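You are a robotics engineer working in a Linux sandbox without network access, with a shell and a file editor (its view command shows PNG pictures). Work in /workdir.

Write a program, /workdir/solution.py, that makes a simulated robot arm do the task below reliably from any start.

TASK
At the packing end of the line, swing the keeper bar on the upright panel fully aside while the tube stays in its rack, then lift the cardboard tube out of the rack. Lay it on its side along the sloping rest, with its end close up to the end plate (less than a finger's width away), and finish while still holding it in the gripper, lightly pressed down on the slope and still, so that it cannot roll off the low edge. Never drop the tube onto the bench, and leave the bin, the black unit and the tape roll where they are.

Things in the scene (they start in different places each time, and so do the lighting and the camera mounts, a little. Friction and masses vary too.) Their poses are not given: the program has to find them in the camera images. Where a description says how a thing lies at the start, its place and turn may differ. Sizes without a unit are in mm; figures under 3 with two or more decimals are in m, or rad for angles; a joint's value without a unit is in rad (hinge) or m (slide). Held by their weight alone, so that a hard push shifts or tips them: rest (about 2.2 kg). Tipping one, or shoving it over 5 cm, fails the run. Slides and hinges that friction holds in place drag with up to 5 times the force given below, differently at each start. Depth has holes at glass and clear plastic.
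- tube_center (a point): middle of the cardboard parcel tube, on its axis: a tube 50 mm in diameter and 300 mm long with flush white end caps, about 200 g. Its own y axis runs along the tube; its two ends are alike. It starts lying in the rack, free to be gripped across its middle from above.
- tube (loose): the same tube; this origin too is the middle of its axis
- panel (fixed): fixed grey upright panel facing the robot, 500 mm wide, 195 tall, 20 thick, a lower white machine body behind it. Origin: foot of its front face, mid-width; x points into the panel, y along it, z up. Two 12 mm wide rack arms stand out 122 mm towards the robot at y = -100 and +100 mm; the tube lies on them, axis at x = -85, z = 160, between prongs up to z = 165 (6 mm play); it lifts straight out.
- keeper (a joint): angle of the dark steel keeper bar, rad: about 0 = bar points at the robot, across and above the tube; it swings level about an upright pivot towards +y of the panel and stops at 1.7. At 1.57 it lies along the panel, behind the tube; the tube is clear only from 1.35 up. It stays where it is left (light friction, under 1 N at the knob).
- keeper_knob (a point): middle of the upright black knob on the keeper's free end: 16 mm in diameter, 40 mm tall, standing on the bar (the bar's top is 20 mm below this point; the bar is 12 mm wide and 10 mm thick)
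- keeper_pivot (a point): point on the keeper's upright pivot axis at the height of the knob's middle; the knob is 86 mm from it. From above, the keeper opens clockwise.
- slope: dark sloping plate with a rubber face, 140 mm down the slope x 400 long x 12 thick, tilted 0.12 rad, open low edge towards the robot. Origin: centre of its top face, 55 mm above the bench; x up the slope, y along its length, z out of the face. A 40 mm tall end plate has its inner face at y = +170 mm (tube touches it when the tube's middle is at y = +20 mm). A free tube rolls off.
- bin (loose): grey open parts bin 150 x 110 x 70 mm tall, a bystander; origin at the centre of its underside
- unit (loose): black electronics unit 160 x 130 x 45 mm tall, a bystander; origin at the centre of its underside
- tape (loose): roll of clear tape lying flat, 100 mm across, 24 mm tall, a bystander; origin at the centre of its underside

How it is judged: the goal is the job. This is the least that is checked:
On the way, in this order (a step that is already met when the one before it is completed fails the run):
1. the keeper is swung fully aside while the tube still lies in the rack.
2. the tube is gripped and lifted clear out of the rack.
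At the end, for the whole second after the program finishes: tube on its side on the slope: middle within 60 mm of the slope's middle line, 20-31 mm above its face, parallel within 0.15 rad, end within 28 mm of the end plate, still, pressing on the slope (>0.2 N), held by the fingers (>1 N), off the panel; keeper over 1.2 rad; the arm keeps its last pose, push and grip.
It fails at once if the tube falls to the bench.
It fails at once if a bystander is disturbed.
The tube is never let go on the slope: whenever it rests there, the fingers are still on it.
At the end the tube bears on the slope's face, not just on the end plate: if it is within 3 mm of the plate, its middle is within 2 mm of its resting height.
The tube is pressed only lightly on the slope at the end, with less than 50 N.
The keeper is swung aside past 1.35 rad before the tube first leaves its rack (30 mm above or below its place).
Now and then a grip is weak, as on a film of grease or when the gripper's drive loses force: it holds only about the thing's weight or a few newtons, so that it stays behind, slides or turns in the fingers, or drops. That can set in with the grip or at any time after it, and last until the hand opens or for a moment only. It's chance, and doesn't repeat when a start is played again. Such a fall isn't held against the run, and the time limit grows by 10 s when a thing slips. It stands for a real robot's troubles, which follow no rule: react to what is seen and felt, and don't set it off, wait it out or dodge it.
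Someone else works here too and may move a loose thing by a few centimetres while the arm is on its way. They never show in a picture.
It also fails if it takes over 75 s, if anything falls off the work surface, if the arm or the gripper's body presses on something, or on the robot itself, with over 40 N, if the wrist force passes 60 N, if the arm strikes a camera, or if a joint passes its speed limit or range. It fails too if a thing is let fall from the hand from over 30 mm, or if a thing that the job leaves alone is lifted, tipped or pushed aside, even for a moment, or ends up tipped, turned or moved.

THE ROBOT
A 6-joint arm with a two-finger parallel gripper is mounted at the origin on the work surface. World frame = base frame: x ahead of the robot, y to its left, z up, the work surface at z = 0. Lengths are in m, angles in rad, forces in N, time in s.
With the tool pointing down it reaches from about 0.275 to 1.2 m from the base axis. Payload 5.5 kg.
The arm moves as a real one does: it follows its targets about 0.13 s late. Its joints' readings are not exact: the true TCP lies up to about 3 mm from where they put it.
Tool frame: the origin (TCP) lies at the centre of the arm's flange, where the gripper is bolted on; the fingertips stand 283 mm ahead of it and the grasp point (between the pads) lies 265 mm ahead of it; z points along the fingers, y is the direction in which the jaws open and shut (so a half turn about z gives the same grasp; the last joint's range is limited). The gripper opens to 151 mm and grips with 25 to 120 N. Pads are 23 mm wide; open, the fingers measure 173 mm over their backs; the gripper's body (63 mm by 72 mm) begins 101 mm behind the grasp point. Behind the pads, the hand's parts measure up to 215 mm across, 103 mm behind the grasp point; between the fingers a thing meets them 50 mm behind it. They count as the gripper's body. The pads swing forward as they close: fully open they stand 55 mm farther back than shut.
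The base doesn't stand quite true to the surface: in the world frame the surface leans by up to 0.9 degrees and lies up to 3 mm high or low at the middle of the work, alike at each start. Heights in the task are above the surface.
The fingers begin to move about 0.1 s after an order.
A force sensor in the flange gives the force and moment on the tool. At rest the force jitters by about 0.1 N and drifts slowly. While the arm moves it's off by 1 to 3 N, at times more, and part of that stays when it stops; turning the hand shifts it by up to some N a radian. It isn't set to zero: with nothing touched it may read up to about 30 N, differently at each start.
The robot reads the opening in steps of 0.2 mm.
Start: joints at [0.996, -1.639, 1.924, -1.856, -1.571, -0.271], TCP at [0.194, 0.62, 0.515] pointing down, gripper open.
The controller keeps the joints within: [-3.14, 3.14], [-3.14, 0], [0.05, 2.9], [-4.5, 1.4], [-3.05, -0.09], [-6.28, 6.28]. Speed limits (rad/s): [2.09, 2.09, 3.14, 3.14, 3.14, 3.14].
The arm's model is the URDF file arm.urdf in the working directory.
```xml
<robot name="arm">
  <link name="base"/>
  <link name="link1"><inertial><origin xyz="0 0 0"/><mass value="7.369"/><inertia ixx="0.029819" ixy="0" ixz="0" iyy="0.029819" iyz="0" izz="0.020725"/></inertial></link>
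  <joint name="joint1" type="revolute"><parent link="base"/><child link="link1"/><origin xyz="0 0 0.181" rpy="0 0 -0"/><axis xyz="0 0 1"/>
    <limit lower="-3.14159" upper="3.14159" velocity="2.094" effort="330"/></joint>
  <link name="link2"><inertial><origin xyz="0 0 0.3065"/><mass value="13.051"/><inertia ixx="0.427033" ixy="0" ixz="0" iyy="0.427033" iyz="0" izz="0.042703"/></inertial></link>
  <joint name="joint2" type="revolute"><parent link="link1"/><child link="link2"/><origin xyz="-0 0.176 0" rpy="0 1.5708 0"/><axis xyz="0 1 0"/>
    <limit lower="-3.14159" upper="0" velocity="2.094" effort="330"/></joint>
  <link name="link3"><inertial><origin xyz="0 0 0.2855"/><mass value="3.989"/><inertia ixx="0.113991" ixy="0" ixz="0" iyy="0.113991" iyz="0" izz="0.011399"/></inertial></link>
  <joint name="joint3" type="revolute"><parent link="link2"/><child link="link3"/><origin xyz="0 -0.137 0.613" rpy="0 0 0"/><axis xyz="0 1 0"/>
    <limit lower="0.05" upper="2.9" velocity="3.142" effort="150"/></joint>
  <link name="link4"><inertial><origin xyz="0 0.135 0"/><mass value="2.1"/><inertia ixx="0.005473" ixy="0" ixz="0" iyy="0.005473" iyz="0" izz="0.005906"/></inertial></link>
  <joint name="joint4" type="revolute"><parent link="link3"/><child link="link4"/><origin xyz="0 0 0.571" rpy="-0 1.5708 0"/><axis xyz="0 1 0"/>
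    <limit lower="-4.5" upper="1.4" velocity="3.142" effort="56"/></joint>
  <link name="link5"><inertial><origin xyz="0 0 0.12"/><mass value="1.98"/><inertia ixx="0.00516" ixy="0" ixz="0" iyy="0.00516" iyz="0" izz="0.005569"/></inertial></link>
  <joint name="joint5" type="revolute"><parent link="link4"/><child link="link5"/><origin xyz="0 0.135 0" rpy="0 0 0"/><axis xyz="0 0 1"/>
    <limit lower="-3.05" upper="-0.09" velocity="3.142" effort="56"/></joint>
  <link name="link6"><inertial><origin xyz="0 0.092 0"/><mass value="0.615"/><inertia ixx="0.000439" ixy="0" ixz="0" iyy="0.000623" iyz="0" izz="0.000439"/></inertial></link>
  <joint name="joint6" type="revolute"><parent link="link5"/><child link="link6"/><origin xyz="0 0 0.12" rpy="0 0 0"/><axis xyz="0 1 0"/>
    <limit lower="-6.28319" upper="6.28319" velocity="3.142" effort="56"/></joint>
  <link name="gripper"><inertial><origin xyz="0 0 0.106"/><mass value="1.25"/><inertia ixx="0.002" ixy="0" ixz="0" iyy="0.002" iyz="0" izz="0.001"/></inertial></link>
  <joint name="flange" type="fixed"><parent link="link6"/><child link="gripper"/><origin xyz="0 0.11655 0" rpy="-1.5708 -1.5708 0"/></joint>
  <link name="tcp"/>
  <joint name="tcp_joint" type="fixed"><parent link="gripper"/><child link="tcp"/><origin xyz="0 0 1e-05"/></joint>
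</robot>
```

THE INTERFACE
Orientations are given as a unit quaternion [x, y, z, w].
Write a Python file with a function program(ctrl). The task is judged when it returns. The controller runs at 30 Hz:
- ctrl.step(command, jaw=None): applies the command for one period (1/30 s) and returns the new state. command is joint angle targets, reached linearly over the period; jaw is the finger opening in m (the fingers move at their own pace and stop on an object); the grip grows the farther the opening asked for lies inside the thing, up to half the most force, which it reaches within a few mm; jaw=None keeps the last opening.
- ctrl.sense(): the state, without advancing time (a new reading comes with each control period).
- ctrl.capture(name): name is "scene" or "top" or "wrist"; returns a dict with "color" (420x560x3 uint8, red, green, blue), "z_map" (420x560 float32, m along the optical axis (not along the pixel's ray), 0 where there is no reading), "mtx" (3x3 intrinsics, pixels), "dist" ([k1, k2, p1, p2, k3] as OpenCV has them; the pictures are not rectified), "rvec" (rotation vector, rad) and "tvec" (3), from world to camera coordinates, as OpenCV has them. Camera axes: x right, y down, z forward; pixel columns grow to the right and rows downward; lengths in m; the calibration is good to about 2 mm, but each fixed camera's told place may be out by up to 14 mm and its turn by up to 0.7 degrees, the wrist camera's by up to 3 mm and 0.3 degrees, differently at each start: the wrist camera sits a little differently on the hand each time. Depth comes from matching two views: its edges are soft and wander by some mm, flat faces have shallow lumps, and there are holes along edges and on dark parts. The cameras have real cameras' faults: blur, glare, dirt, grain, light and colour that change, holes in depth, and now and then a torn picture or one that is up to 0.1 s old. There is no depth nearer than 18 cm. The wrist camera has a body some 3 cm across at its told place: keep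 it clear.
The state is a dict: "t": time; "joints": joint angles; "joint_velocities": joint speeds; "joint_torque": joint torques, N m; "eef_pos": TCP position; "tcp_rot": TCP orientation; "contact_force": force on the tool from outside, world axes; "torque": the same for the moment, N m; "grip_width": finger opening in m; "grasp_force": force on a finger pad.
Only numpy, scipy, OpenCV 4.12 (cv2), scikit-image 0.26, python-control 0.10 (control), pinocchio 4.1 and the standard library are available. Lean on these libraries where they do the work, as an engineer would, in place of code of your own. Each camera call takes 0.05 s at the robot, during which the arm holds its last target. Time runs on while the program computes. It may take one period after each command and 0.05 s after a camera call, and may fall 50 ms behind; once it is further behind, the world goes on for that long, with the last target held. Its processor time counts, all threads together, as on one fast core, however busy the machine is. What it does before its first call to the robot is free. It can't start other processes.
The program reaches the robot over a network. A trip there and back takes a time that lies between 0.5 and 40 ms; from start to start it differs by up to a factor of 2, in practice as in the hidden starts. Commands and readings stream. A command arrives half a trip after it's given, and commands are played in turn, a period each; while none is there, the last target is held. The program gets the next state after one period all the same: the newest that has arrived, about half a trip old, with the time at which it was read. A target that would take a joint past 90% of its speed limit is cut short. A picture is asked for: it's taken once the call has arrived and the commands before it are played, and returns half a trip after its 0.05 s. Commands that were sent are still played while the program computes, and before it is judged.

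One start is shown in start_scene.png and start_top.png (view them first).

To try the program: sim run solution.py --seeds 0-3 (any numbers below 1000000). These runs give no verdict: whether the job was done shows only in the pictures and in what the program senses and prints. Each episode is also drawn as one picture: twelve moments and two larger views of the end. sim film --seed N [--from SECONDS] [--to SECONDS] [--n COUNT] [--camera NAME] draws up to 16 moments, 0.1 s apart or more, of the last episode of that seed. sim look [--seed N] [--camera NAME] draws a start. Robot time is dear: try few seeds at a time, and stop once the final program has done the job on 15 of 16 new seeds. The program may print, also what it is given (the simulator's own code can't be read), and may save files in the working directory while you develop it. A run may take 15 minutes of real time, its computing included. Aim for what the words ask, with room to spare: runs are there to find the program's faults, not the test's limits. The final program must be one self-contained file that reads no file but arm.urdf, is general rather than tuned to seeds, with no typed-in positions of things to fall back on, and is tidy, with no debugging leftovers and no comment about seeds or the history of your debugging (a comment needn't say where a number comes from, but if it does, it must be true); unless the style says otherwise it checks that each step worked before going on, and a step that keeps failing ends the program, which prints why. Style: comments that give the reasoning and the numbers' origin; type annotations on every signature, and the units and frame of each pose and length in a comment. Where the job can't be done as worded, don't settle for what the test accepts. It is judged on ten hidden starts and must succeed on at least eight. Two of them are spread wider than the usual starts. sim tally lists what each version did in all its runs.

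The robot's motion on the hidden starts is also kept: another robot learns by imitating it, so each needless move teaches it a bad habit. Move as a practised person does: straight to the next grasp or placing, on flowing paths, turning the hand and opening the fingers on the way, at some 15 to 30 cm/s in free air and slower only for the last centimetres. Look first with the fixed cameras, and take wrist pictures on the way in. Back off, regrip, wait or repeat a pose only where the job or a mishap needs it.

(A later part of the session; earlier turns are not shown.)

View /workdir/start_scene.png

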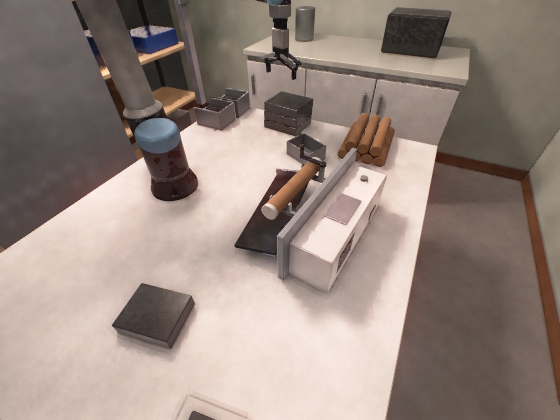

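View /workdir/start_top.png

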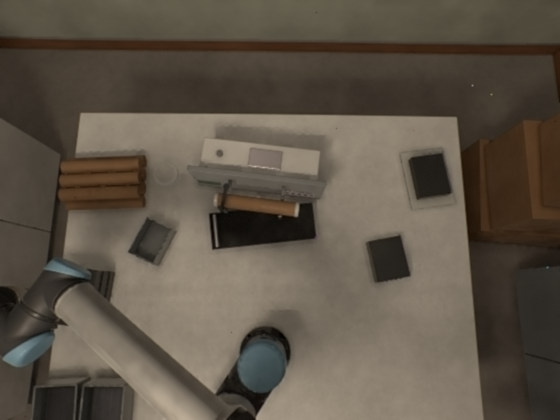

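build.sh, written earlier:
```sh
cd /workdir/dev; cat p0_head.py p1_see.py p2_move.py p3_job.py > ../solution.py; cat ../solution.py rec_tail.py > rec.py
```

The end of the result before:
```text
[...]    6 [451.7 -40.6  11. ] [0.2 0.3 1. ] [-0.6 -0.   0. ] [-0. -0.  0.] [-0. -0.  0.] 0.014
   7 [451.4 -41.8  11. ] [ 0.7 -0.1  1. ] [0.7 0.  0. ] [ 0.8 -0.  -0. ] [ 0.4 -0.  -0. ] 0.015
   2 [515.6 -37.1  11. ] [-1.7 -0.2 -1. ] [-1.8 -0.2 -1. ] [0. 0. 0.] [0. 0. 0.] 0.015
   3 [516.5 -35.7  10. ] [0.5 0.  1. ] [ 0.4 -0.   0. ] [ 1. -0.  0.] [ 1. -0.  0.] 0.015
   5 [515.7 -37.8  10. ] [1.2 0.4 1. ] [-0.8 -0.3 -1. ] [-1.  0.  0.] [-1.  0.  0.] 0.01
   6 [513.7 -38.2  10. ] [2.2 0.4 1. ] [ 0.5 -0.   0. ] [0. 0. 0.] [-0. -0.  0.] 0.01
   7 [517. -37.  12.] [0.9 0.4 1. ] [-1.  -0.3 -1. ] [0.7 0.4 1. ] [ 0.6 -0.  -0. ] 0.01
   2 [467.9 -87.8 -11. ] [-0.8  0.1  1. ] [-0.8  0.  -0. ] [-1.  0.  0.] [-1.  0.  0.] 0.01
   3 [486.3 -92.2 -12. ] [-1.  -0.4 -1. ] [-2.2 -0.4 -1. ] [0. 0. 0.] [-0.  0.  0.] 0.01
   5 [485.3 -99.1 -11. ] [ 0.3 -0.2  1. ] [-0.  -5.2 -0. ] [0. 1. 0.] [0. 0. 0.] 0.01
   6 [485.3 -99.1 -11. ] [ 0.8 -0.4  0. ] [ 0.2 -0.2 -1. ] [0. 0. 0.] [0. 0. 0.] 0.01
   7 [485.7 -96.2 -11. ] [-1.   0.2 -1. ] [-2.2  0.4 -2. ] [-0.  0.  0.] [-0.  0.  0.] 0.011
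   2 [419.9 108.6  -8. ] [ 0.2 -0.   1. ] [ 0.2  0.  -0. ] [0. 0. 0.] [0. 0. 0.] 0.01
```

```bash
cd /workdir && sh dev/build.sh; wc -l solution.py; sim run solution.py --seeds 3000-3007
```

```bash
cd /workdir && cat solution.py | head -420
```

```text
1161 solution.py
seed 3000: ran (17.94 s, 0.12 s of it while the program computed)
  peaks (forces smoothed over 0.04 s; joint_speed as a share of its limit): {'wrist_N': 9.93, 'joint_speed': 0.51}; upsets: ['rest was moved 17 mm at 9.2 s']
  printed:
    done: pressing with 5 N, 11 mm from the end plate, 1 mm off the middle line
seed 3001: ran (13.67 s, 1.02 s of it while the program computed)
  peaks (forces smoothed over 0.04 s; joint_speed as a share of its limit): {'wrist_N': 10.68, 'joint_speed': 0.51}
  printed:
    done: pressing with 8 N, 10 mm from the end plate, 2 mm off the middle line
seed 3002: ran (13.12 s, 0.67 s of it while the program computed)
  peaks (forces smoothed over 0.04 s; joint_speed as a share of its limit): {'wrist_N': 13.98, 'joint_speed': 0.5}
  printed:
    done: pressing with 8 N, 11 mm from the end plate, 48 mm off the middle line
seed 3003: ran (12.93 s, 0.15 s of it while the program computed)
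  peaks (forces smoothed over 0.04 s; joint_speed as a share of its limit): {'wrist_N': 13.68, 'joint_speed': 0.51}
  printed:
    done: pressing with 8 N, 11 mm from the end plate, 2 mm off the middle line
seed 3004: ran (12.75 s, 0.1 s of it while the program computed)
  peaks (forces smoothed over 0.04 s; joint_speed as a share of its limit): {'wrist_N': 14.0, 'joint_speed': 0.52}
  printed:
    done: pressing with 8 N, 10 mm from the end plate, 1 mm off the middle line
seed 3005: ran (12.63 s, 0.22 s of it while the program computed)
  peaks (forces smoothed over 0.04 s; joint_speed as a share of its limit): {'wrist_N': 16.78, 'joint_speed': 0.5}; upsets: ['rest was moved 35 mm at 8.9 s']
  printed:
    done: pressing with 8 N, 10 mm from the end plate, 28 mm off the middle line
seed 3006: ran (12.65 s)
  peaks (forces smoothed over 0.04 s; joint_speed as a share of its limit): {'wrist_N': 14.34, 'joint_speed': 0.51}; upsets: ['rest was moved 27 mm at 6.7 s']
  printed:
    done: pressing with 8 N, 12 mm from the end plate, 1 mm off the middle line
seed 3007: ran (12.44 s, 0.1 s of it while the program computed)
  peaks (forces smoothed over 0.04 s; joint_speed as a share of its limit): {'wrist_N': 10.57, 'joint_speed': 0.5}; upsets: ['rest was moved 22 mm at 6.7 s']
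  printed:
    done: pressing with 9 N, 9 mm from the end plate, 5 mm off the middle line
seed 3000 drawn, picture: /workdir/pics/film_111_3000.png
seed 3001 drawn, picture: /workdir/pics/film_111_3001.png
seed 3002 drawn, picture: /workdir/pics/film_111_3002.png
seed 3003 drawn, picture: /workdir/pics/film_111_3003.png
seed 3004 drawn, picture: /workdir/pics/film_111_3004.png
seed 3005 drawn, picture: /workdir/pics/film_111_3005.png
seed 3006 drawn, picture: /workdir/pics/film_111_3006.png
seed 3007 drawn, picture: /workdir/pics/film_111_3007.png
8 run
```

```text
"""Swing the keeper aside, lift the tube from its rack and hold it down on the slope.

The top camera finds the panel and the slope to a few centimetres. Wrist pictures taken
on the way in bring each of them to a few millimetres just before it is needed.

Units: m, rad, N, s. "World" is the robot's base frame. A "height" is measured up from
the bench, which leans a little in the world and is therefore fitted in every picture.
"Bench coordinates" are (world x, world y, height).
"""
from __future__ import annotations

from collections import deque
from dataclasses import dataclass
from functools import cached_property
from typing import Any, Callable

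import cv2
import numpy as np
import pinocchio as pin
from scipy.optimize import least_squares
from scipy.spatial.transform import Rotation

Array = np.ndarray

# Sizes given with the task, m.
TUBE_RADIUS, TUBE_LENGTH = 0.025, 0.300
PANEL_WIDTH, PANEL_THICKNESS, PANEL_HEIGHT = 0.500, 0.020, 0.195
RACK_ARM_Y, RACK_ARM_REACH, RACK_ARM_WIDTH = 0.100, 0.122, 0.012  # panel frame
RACK_AXIS_X, RACK_AXIS_HEIGHT = -0.085, 0.160  # panel frame
KEEPER_RADIUS, KNOB_RADIUS, KNOB_LENGTH, BAR_WIDTH = 0.086, 0.008, 0.040, 0.012
SLOPE_WIDTH, SLOPE_LENGTH, SLOPE_HEIGHT = 0.140, 0.400, 0.055
SLOPE_TILT = 0.12  # rad
END_PLATE_Y = 0.170  # its inner face, slope frame
GRASP_REACH = 0.265  # grasp point ahead of the flange, tool frame

# Sizes measured in wrist pictures, m.
PIVOT = np.array([-0.040, 0.100])  # keeper's axis, panel frame
BAR_HEIGHT = 0.199  # top of the keeper bar
CAP_LENGTH = 0.013  # white at each end of the tube


class Failure(Exception):
    """A step did not work; the message says why."""


# ------------------------------------------------------------------------------ seeing


@dataclass(frozen=True)
class Place:
    """A level frame on the bench: origin (world x, y; m) and turn about z (rad)."""

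    x: float
    y: float
    yaw: float

    def local(self, points: Array) -> Array:
        """Bench coordinates (..., 2 or 3; m) to this frame; heights are kept."""
        c, s = np.cos(self.yaw), np.sin(self.yaw)
        out = np.array(points, dtype=float)
        dx, dy = out[..., 0] - self.x, out[..., 1] - self.y
        out[..., 0], out[..., 1] = c * dx + s * dy, c * dy - s * dx
        return out

    def bench(self, points: Array) -> Array:
        """This frame's coordinates (..., 2 or 3; m) to bench coordinates."""
        c, s = np.cos(self.yaw), np.sin(self.yaw)
        out = np.array(points, dtype=float)
        x, y = out[..., 0].copy(), out[..., 1].copy()
        out[..., 0], out[..., 1] = self.x + c * x - s * y, self.y + s * x + c * y
        return out

    def moved(self, dx: float, dy: float, dyaw: float = 0.0) -> Place:
        """The frame shifted along its own axes (m) and turned (rad)."""
        return Place(*self.bench([dx, dy]), self.yaw + dyaw)

    def distance(self, other: Place) -> float:
        """Distance between the origins, m."""
        return float(np.hypot(self.x - other.x, self.y - other.y))


_RAYS: dict[bytes, Array] = {}


def pixel_rays(picture: dict[str, Any]) -> Array:
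    """Each pixel's ray in the camera frame, scaled to z = 1; computed once per lens."""
    key = np.asarray(picture["mtx"]).tobytes()
    if key not in _RAYS:
        rows, cols = picture["z_map"].shape
        pixels = np.dstack(np.meshgrid(np.arange(cols), np.arange(rows))).astype(np.float32)
        flat = cv2.undistortPoints(pixels.reshape(-1, 1, 2), picture["mtx"], picture["dist"])
        _RAYS[key] = np.dstack([flat.reshape(rows, cols, 2), np.ones((rows, cols), np.float32)])
    return _RAYS[key]


class View:
    """One picture, with its depth turned into bench coordinates (m; NaN = no reading)."""

    def __init__(self, picture: dict[str, Any]) -> None:
        self.picture = picture
        self.rotation = cv2.Rodrigues(np.asarray(picture["rvec"], float))[0]  # world to camera
        self.eye = -self.rotation.T @ np.asarray(picture["tvec"], float)  # world, m
        self.rays = pixel_rays(picture)
        depth = picture["z_map"]
        # Soft depth edges leave points hanging between near and far surfaces. They show
        # as a jump of over 5 % of the depth among neighbouring pixels.
        box = np.ones((3, 3), np.uint8)
        jump = cv2.dilate(depth, box) - cv2.erode(np.where(depth > 0, depth, np.float32(9)), box)
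        depth = np.where((depth > 0) & (jump < 0.05 * depth), depth, np.float32("nan"))
        self.cloud = cv2.transform(self.rays * depth[..., None], np.c_[self.rotation.T, self.eye])
        self.plane = self._fit_bench()  # world z = plane . (x, y, 1)
        a, b, c = self.plane.astype(np.float32)
        self.cloud[..., 2] -= a * self.cloud[..., 0] + b * self.cloud[..., 1] + c

    def _fit_bench(self) -> Array:
        """Robust plane through the bench; it also takes out the camera's error of tilt."""
        points = self.cloud[::5, ::5].reshape(-1, 3)
        points = points[(np.abs(points[:, 2]) < 0.05) & (np.hypot(*points[:, :2].T) < 1.0)]
        if len(points) < 300:
            raise Failure("the bench is not in the picture")
        design = np.c_[points[:, :2], np.ones(len(points))]
        plane = np.array([0.0, 0.0, np.median(points[:, 2])])
        for band in (0.015, 0.010, 0.006, 0.006):
            near = np.abs(points[:, 2] - design @ plane) < band
            plane = np.linalg.lstsq(design[near], points[near, 2], rcond=None)[0]
        return plane

    def points(self, place: Place, low: tuple, high: tuple, mask: Array | bool = True) -> Array:
        """The readings inside a box and a pixel mask; box and result in the place's frame, m."""
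        heights = self.cloud[..., 2]
        points = place.local(self.cloud[(heights > low[2]) & (heights < high[2]) & mask])
        return points[np.all((points > low) & (points < high), axis=1)]

    @cached_property
    def cardboard(self) -> Array:
        """Mask of the brown pixels, judged after balancing the light on the white bench."""
        color = cv2.blur(self.picture["color"], (3, 3))
        white = np.median(color[::6, ::6][np.abs(self.cloud[::6, ::6, 2]) < 0.006], axis=0)
        red, green = (color[..., k] * np.float32(1 / white[k]) for k in (0, 1))
        # Red against green withstands glare best: this contrast is about 0.1 on the tube
        # and about 0 on all that is grey. The 0.4 keeps the grain in dark parts out.
        return red - green > 0.04 * (red + green + 0.4)

    def pixels(self, points: Array) -> Array:
        """Where points (..., 3; bench coordinates, m) appear: (column, row), float32.

        Written out because cv2.projectPoints also builds a Jacobian, too slow for a grid.
        """
        world = np.array(points, dtype=float)
        world[..., 2] += world[..., :2] @ self.plane[:2] + self.plane[2]
        camera = (world - self.eye) @ self.rotation.T
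        flat = camera[..., :2] / np.maximum(camera[..., 2:], 1e-3)
        k1, k2 = self.picture["dist"][:2]
        r2 = np.minimum((flat**2).sum(axis=-1, keepdims=True), 4.0)
        mtx = np.asarray(self.picture["mtx"])
        return (flat * (1 + k1 * r2 + k2 * r2**2) * np.diag(mtx)[:2] + mtx[:2, 2]).astype(np.float32)


def match_top_face(view: View, around: Place, size: tuple, height: float, tilt: float,
                   reach: tuple, turns: Array, cell: float, rim: float = 0.0,
                   panel: Place | None = None) -> tuple[Place, float]:
    """Find a raised rectangular face; return its centre and a score (1 = all of it seen).

    The face measures size (x, y) and lies at height, rising by tilt along x. It is sought
    within reach (x, y) of around, in that frame, at each of turns, on a grid of cell (m).
    A cell votes for the face if its pixel reads that height, and against it if the camera
    sees through to something lower; holes and hidden cells abstain. Votes in a border of
    width rim count the other way, which tells the face from larger things of its height.
    The panel, if given, is ruled out: its upright front passes through every height.
    """
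    half = np.array(size) / 2
    span = np.array(reach) + np.array(reach[::-1]) * np.sin(np.abs(turns).max())
    nx, ny = ((half + reach + half[::-1] * np.sin(np.abs(turns).max()) + rim) / cell + 4).astype(int)
    x, y = np.meshgrid(np.arange(-nx, nx + 1) * cell, np.arange(-ny, ny + 1) * cell)
    level = height + np.tan(tilt) * np.clip(x, -half[0], half[0])
    cells = around.bench(np.dstack([x, y, level]))
    pixels = view.pixels(cells)
    seen = cv2.remap(np.ascontiguousarray(view.cloud[..., 2]), pixels, None, cv2.INTER_NEAREST,
                     borderValue=float("nan")) - level
    votes = (np.abs(seen) < 0.016).astype(np.float32) - (seen < -0.025)
    if panel is not None:
        inside = panel.local(cells)
        votes[(inside[..., 0] > -0.010) & (np.abs(inside[..., 1]) < PANEL_WIDTH / 2)] = -1.0
    votes = cv2.GaussianBlur(votes, (0, 0), 1.5)  # puts an edge midway in its band of holes
    inner = tuple(2 * round(side / cell - 0.5) + 1 for side in half)
    outer = tuple(n + 2 * round(rim / cell) for n in inner)
    window = ((np.abs(x) <= span[0]) & (np.abs(y) <= span[1])).astype(np.uint8)
    doubt = (0.03 * np.hypot(x, y)).astype(np.float32)  # where the picture is silent, keep the guess
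    best = (around, -np.inf)
    for turn in turns:
        warp = cv2.getRotationMatrix2D((int(nx), int(ny)), float(np.degrees(turn)), 1.0)
        turned = cv2.warpAffine(votes, warp, votes.shape[::-1])
        scores = cv2.boxFilter(turned, -1, inner, borderType=cv2.BORDER_CONSTANT)
        if rim:
            share = np.prod(inner) / np.prod(outer)
            whole = cv2.boxFilter(turned, -1, outer, borderType=cv2.BORDER_CONSTANT)
            scores = (scores - (whole - share * scores) / (1 - share)) / 2
        _, score, _, (i, j) = cv2.minMaxLoc(scores - doubt - np.float32(0.01 * abs(turn)), window)
        if score > best[1]:
            best = (around.moved(0, 0, turn).moved(x[j, i], y[j, i]), score)
    return best


def spot_fixtures(view: View) -> tuple[Place, Place]:
    """Rough frames of the panel and the slope, sought all over the bench ahead of the arm."""
    turns = np.arange(-0.6, 0.61, 0.04)
    # The search covers world x from 0.3 to 1.0 m and y within 0.5 m of the middle.
    ridge, score = match_top_face(view, Place(0.65, 0.0, 0.0), (PANEL_THICKNESS, PANEL_WIDTH),
                                  PANEL_HEIGHT, 0.0, (0.35, 0.50), turns, 0.006, 0.024)
    if score < 0.3:
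        raise Failure("the panel is not to be seen")
    # The slope is somewhere in the 0.4 m in front of the panel.
    slope, score = match_top_face(view, Place(ridge.x - 0.2, 0.0, 0.0), (SLOPE_WIDTH, SLOPE_LENGTH),
                                  SLOPE_HEIGHT, 0.0, (0.20, 0.50), turns, 0.007, 0.021)
    if score < 0.25:
        raise Failure("the slope is not to be seen")
    return ridge.moved(-PANEL_THICKNESS / 2, 0.0), slope


def measure_panel(view: View, guess: Place) -> Place:
    """Correct the panel frame's x and turn from its front face in a wrist view."""
    points = view.points(guess, (-0.06, -0.24, 0.07), (0.06, 0.24, 0.18))
    if len(points) < 200:
        raise Failure("too little of the panel's face is in view")
    # The face is by far the most crowded upright plane in that box.
    best = (0, 0.0, 0.0)
    for lean in np.arange(-0.08, 0.081, 0.02):
        counts, edges = np.histogram(points[:, 0] - lean * points[:, 1], 30, (-0.06, 0.06))
        best = max(best, (counts.max(), lean, edges[counts.argmax()] + 0.002))
    line = np.array(best[1:])
    for band in (0.006, 0.004, 0.003):
        face = points[np.abs(points[:, 0] - np.polyval(line, points[:, 1])) < band]
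        line = np.polyfit(face[:, 1], face[:, 0], 1)
    if len(face) < 150 or np.ptp(face[:, 1]) < 0.12:
        raise Failure("the panel's face is not plain in the picture")
    return guess.moved(line[1], 0.0, -np.arctan(line[0]))


def keeper_axis(angle: float | Array) -> Array:
    """Unit vector from pivot to knob in the panel frame, for a keeper angle (rad)."""
    return np.stack([-np.cos(angle), np.sin(angle)], axis=-1)


def measure_keeper(view: View, panel: Place, reach: float) -> tuple[Place, float | None]:
    """The panel frame with its y corrected by up to reach (m), and the keeper's angle (rad).

    The bar's top, the knob and the tops of the rack arms are fitted together, so that a
    hole in the depth of one of these dark parts does no harm. The angle is None if the
    keeper is hidden.
    """
    box = view.points(panel, (-0.15, -0.16, 0.128), (-0.008, 0.25, BAR_HEIGHT + KNOB_LENGTH + 0.005))
    bar = box[(np.abs(box[:, 2] - BAR_HEIGHT) < 0.005) & (box[:, 1] > -0.05), :2] - PIVOT
    knob = box[box[:, 2] > BAR_HEIGHT + 0.012, :2] - PIVOT
    arms = box[(box[:, 2] < 0.140) & (box[:, 0] > -0.045), 1]
    bar, knob, arms = (part[:: len(part) // 120 + 1] for part in (bar, knob, arms))

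    def misses(shift: float, angle: float | Array) -> tuple[Array, Array, Array]:
        """Distance (m) of each point from the middle of its part; one row per angle."""
        axis = keeper_axis(np.atleast_1d(angle))[:, None, :]
        offset = bar - (0.0, shift)
        along = np.clip((offset * axis).sum(-1, keepdims=True), 0.0, KEEPER_RADIUS)
        return (np.linalg.norm(offset - along * axis, axis=-1),
                np.linalg.norm(knob - (0.0, shift) - KEEPER_RADIUS * axis, axis=-1),
                np.abs(np.abs(arms - shift) - RACK_ARM_Y)[None])

    angles = np.arange(-0.4, 1.75, 0.06)
    shifts = np.arange(-reach, reach + 1e-6, 0.004)
    scores = [sum(np.exp(-((miss / 0.009) ** 2)).sum(-1) for miss in misses(shift, angles))
              for shift in shifts]
    i, j = np.unravel_index(np.argmax(scores), np.shape(scores))
    fit = np.array([shifts[i], angles[j]])
    for _ in range(2):
        on_part = np.hstack(misses(*fit))[0] < 0.011
        if on_part[: len(bar) + len(knob)].sum() < 30:
            return panel.moved(0.0, shifts[i] if len(arms) > 20 else 0.0), None
        fit = least_squares(lambda p: np.hstack(misses(*p))[0][on_part], fit,
                            x_scale=(0.01, 0.1), max_nfev=8).x
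    return panel.moved(0.0, fit[0]), float(fit[1])


def measure_slope(view: View, guess: Place, panel: Place) -> Place:
    """The slope's frame from a wrist view; it may lie up to 7 cm from the guess."""
    if view.eye[2] < SLOPE_HEIGHT + 0.20:  # there is no depth within 0.18 m of the camera
        raise Failure("the camera is too near the slope")
    size = (SLOPE_WIDTH, SLOPE_LENGTH)
    slope, _ = match_top_face(view, guess, size, SLOPE_HEIGHT, SLOPE_TILT, (0.06, 0.07),
                              np.linspace(-0.2, 0.2, 11), 0.005, panel=panel)
    slope, score = match_top_face(view, slope, size, SLOPE_HEIGHT, SLOPE_TILT, (0.012, 0.02),
                                  np.linspace(-0.04, 0.04, 9), 0.002, panel=panel)
    if score < 0.04:
        raise Failure("too little of the slope is in view")
    # The end plate gives y better than the outline does. The flanks of a landed tube stand
    # as high as the plate, so the cardboard and its soft edge are left out.
    clear = cv2.dilate(view.cardboard.astype(np.uint8), np.ones((7, 7), np.uint8)) == 0
    points = view.points(slope, (-0.058, END_PLATE_Y - 0.07, 0.04), (0.052, END_PLATE_Y + 0.05, 0.11), clear)
    rise = points[:, 2] - SLOPE_HEIGHT - np.tan(SLOPE_TILT) * points[:, 0]
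    raised = points[(rise > 0.012) & (rise < 0.045) & (points[:, 1] > END_PLATE_Y - 0.025), 1]
    plate = raised[np.abs(raised - np.median(raised)) < 0.007] if raised.size else raised
    if len(plate) >= max(25, 0.6 * len(raised)):
        # These readings cover its inner face and its top; the nearest quarter are the face.
        return slope.moved(0.0, np.percentile(plate, 25) - END_PLATE_Y)
    # The plate is hidden or too near for depth. It is at least as far as the face runs unbroken.
    face = np.sort(points[(np.abs(rise) < 0.005) & (np.abs(points[:, 0]) < 0.042), 1])
    face = np.split(face, np.flatnonzero(np.diff(face) > 0.008) + 1)[0]
    return slope.moved(0.0, max(face[-20] - END_PLATE_Y, 0.0)) if len(face) > 200 else slope


@dataclass(frozen=True)
class Tube:
    """The tube's middle, with the frame's x along its axis; height (m); rise along x (rad)."""

    place: Place
    height: float
    pitch: float = 0.0


def measure_tube(view: View, guess: Tube, reach: float) -> Tube:
    """Fit the tube in a wrist view; it may lie up to reach (m) to the side of the guess."""
    points = guess.place.local(view.cloud[::2, ::2])
    over = points[..., 2] - guess.height - np.tan(guess.pitch) * points[..., 0]
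    near = ((np.abs(points[..., 0]) < 0.21) & (np.abs(points[..., 1]) < TUBE_RADIUS + reach)
            & (over > -0.015) & (over < TUBE_RADIUS + 0.010))
    brown = near & view.cardboard[::2, ::2]
    points = points[brown if brown.sum() > 0.3 * near.sum() else near]  # glare may wash the colour out
    if len(points) < 60:
        raise Failure("the tube is not where it was expected")
    along, across, up = points[:: len(points) // 400 + 1].T

    def off_skin(p: Array) -> Array:
        """Distance (m) outside a tube with axis y = p0 + p1 x, height = p2 + p3 x."""
        return np.hypot(across - p[0] - p[1] * along, up - p[2] - p[3] * along) - TUBE_RADIUS

    start = [*np.polyfit(along, across, 1)[::-1], guess.height, np.tan(guess.pitch)]
    fit = least_squares(off_skin, start, loss="soft_l1", f_scale=0.001, max_nfev=15)
    y, turn, height, rise = fit.x
    if np.median(np.abs(fit.fun)) > 0.003:
        raise Failure("what was seen is not shaped like the tube")
    # Its crest gives the place along the axis; one end in view is enough for that.
    axis, pitch = guess.place.moved(0.0, y, np.arctan(turn)), np.arctan(rise)
    middle, _ = match_top_face(view, axis, (TUBE_LENGTH * np.cos(pitch), 0.014), height + TUBE_RADIUS,
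                               pitch, (0.07, 0.0), np.zeros(1), 0.001)
    return Tube(middle, height + rise * axis.local([middle.x, middle.y])[0], pitch)


@dataclass(frozen=True)
class Hold:
    """How the tube sits in the hand, in the tool frame."""

    reach: float  # of its axis ahead of the flange, between the pads, m
    end: float  # from there along the tube to its end on the camera's side, m
    pitch: float  # rise of that end towards the flange, rad


def measure_hold(view: View, mount: tuple[Array, Array]) -> Hold:
    """Fit the held tube to its outline, and to its depth where that is not too near.

    mount is the wrist camera's rotation (camera to tool) and position (m) in the tool frame.
    """
    rotation, eye = mount
    depth = view.picture["z_map"]
    # The tube runs up the picture from its foot, the pixel just beside the pads. It is too
    # near for depth, or nearly so, which tells it from anything brown on the bench.
    foot = rotation.T @ (np.array([0.020, 0.0, GRASP_REACH - TUBE_RADIUS]) - eye)
    column, row = (view.picture["mtx"] @ foot / foot[2])[:2].astype(int)
    brown = view.cardboard & (depth < 0.26)
    body = cv2.morphologyEx(brown[:row].astype(np.uint8), cv2.MORPH_OPEN, np.ones((9, 9), np.uint8))
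    body[:, : column - 50] = body[:, column + 50 :] = 0
    rows = np.flatnonzero(body.sum(axis=1) > 25)
    if len(rows) < 35 or rows[0] < 8:
        raise Failure("the tube and its end are not seen in the hand")
    left, right = body.argmax(axis=1), body.shape[1] - 1 - body[:, ::-1].argmax(axis=1)
    end_row, end_column = rows[0], (left[rows[10]] + right[rows[10]]) // 2
    blue = view.picture["color"][end_row - 8 : end_row + 8, end_column - 8 : end_column + 8, 2]
    if blue[:5].mean() < 1.25 * blue[-5:].mean():
        raise Failure("the brown does not end at a white cap")
    sides = rows[12:-12:2]  # clear of the cap's curve and of the fingers
    rays = np.vstack([view.rays[sides, left[sides]], view.rays[sides, right[sides]]]) @ rotation.T
    patch = np.s_[row - 40 : row + 50 : 3, column - 16 : column + 12 : 3]
    read = brown[patch] & (depth[patch] > 0)
    skin = (view.rays[patch] * depth[patch][..., None])[read] @ rotation.T + eye

    def off_skin(p: Array) -> Array:
        """Misses (m) for an axis through (0, p0, p1), pitched by p2."""
        centre, axis = np.array([0.0, p[0], p[1]]), np.array([np.cos(p[2]), 0.0, -np.sin(p[2])])
        normals = np.cross(rays, axis)
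        grazing = np.abs(normals @ (eye - centre)) / np.linalg.norm(normals, axis=1)
        return np.r_[grazing, np.linalg.norm(np.cross(skin - centre, axis), axis=1)] - TUBE_RADIUS

    fit = least_squares(off_skin, [0.0, GRASP_REACH, 0.0], loss="soft_l1", f_scale=0.0005,
                        x_scale=(0.01, 0.01, 0.1), max_nfev=25)
    side, reach, pitch = fit.x
    if np.median(np.abs(fit.fun)) > 0.002 or abs(side) > 0.008 or abs(reach - GRASP_REACH) > 0.035:
        raise Failure("what is seen between the fingers does not fit the tube")
    # The brown ends at the cap, and that pixel's ray meets the tube on its crest.
    axis = np.array([np.cos(pitch), 0.0, -np.sin(pitch)])
    up = np.array([-np.sin(pitch), 0.0, -np.cos(pitch)])
    ray = rotation @ view.rays[end_row, end_column]
    start = eye - (0.0, 0.0, reach)
    cap = start + ray * (TUBE_RADIUS - start @ up) / (ray @ up)
    return Hold(reach, cap @ axis + CAP_LENGTH, pitch)


def spot_tubes(view: View) -> list[Tube]:
    """Rough poses of all slim brown things on the bench."""
    mask = view.cardboard & (view.cloud[..., 2] > TUBE_RADIUS) & (view.cloud[..., 2] < 0.24)
    count, labels, stats, _ = cv2.connectedComponentsWithStats(
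        cv2.dilate(mask.astype(np.uint8), np.ones((5, 5), np.uint8)))
    tubes = []
    for label in np.flatnonzero(stats[1:count, cv2.CC_STAT_AREA] > 300) + 1:
        points = view.cloud[mask & (labels == label)].astype(float)
        middle = np.median(points, axis=0)
        axis = np.linalg.eigh(np.cov(points.T))[1][:, -1]
        axis *= np.sign(axis[1])
        along = (points - middle) @ axis
        girth = np.linalg.norm(np.cross(points - middle, axis), axis=1)
        first, last = np.percentile(along, (1, 99))
        slim = 0.10 < last - first < TUBE_LENGTH + 0.02 and np.percentile(girth, 90) < 0.035
        if slim and len(points) > 0.35 * stats[label, cv2.CC_STAT_AREA]:  # solid, not speckle
            x, y, height = middle + axis * (first + last) / 2
            # A camera above sees the upper half, on average 20 mm over the axis.
```

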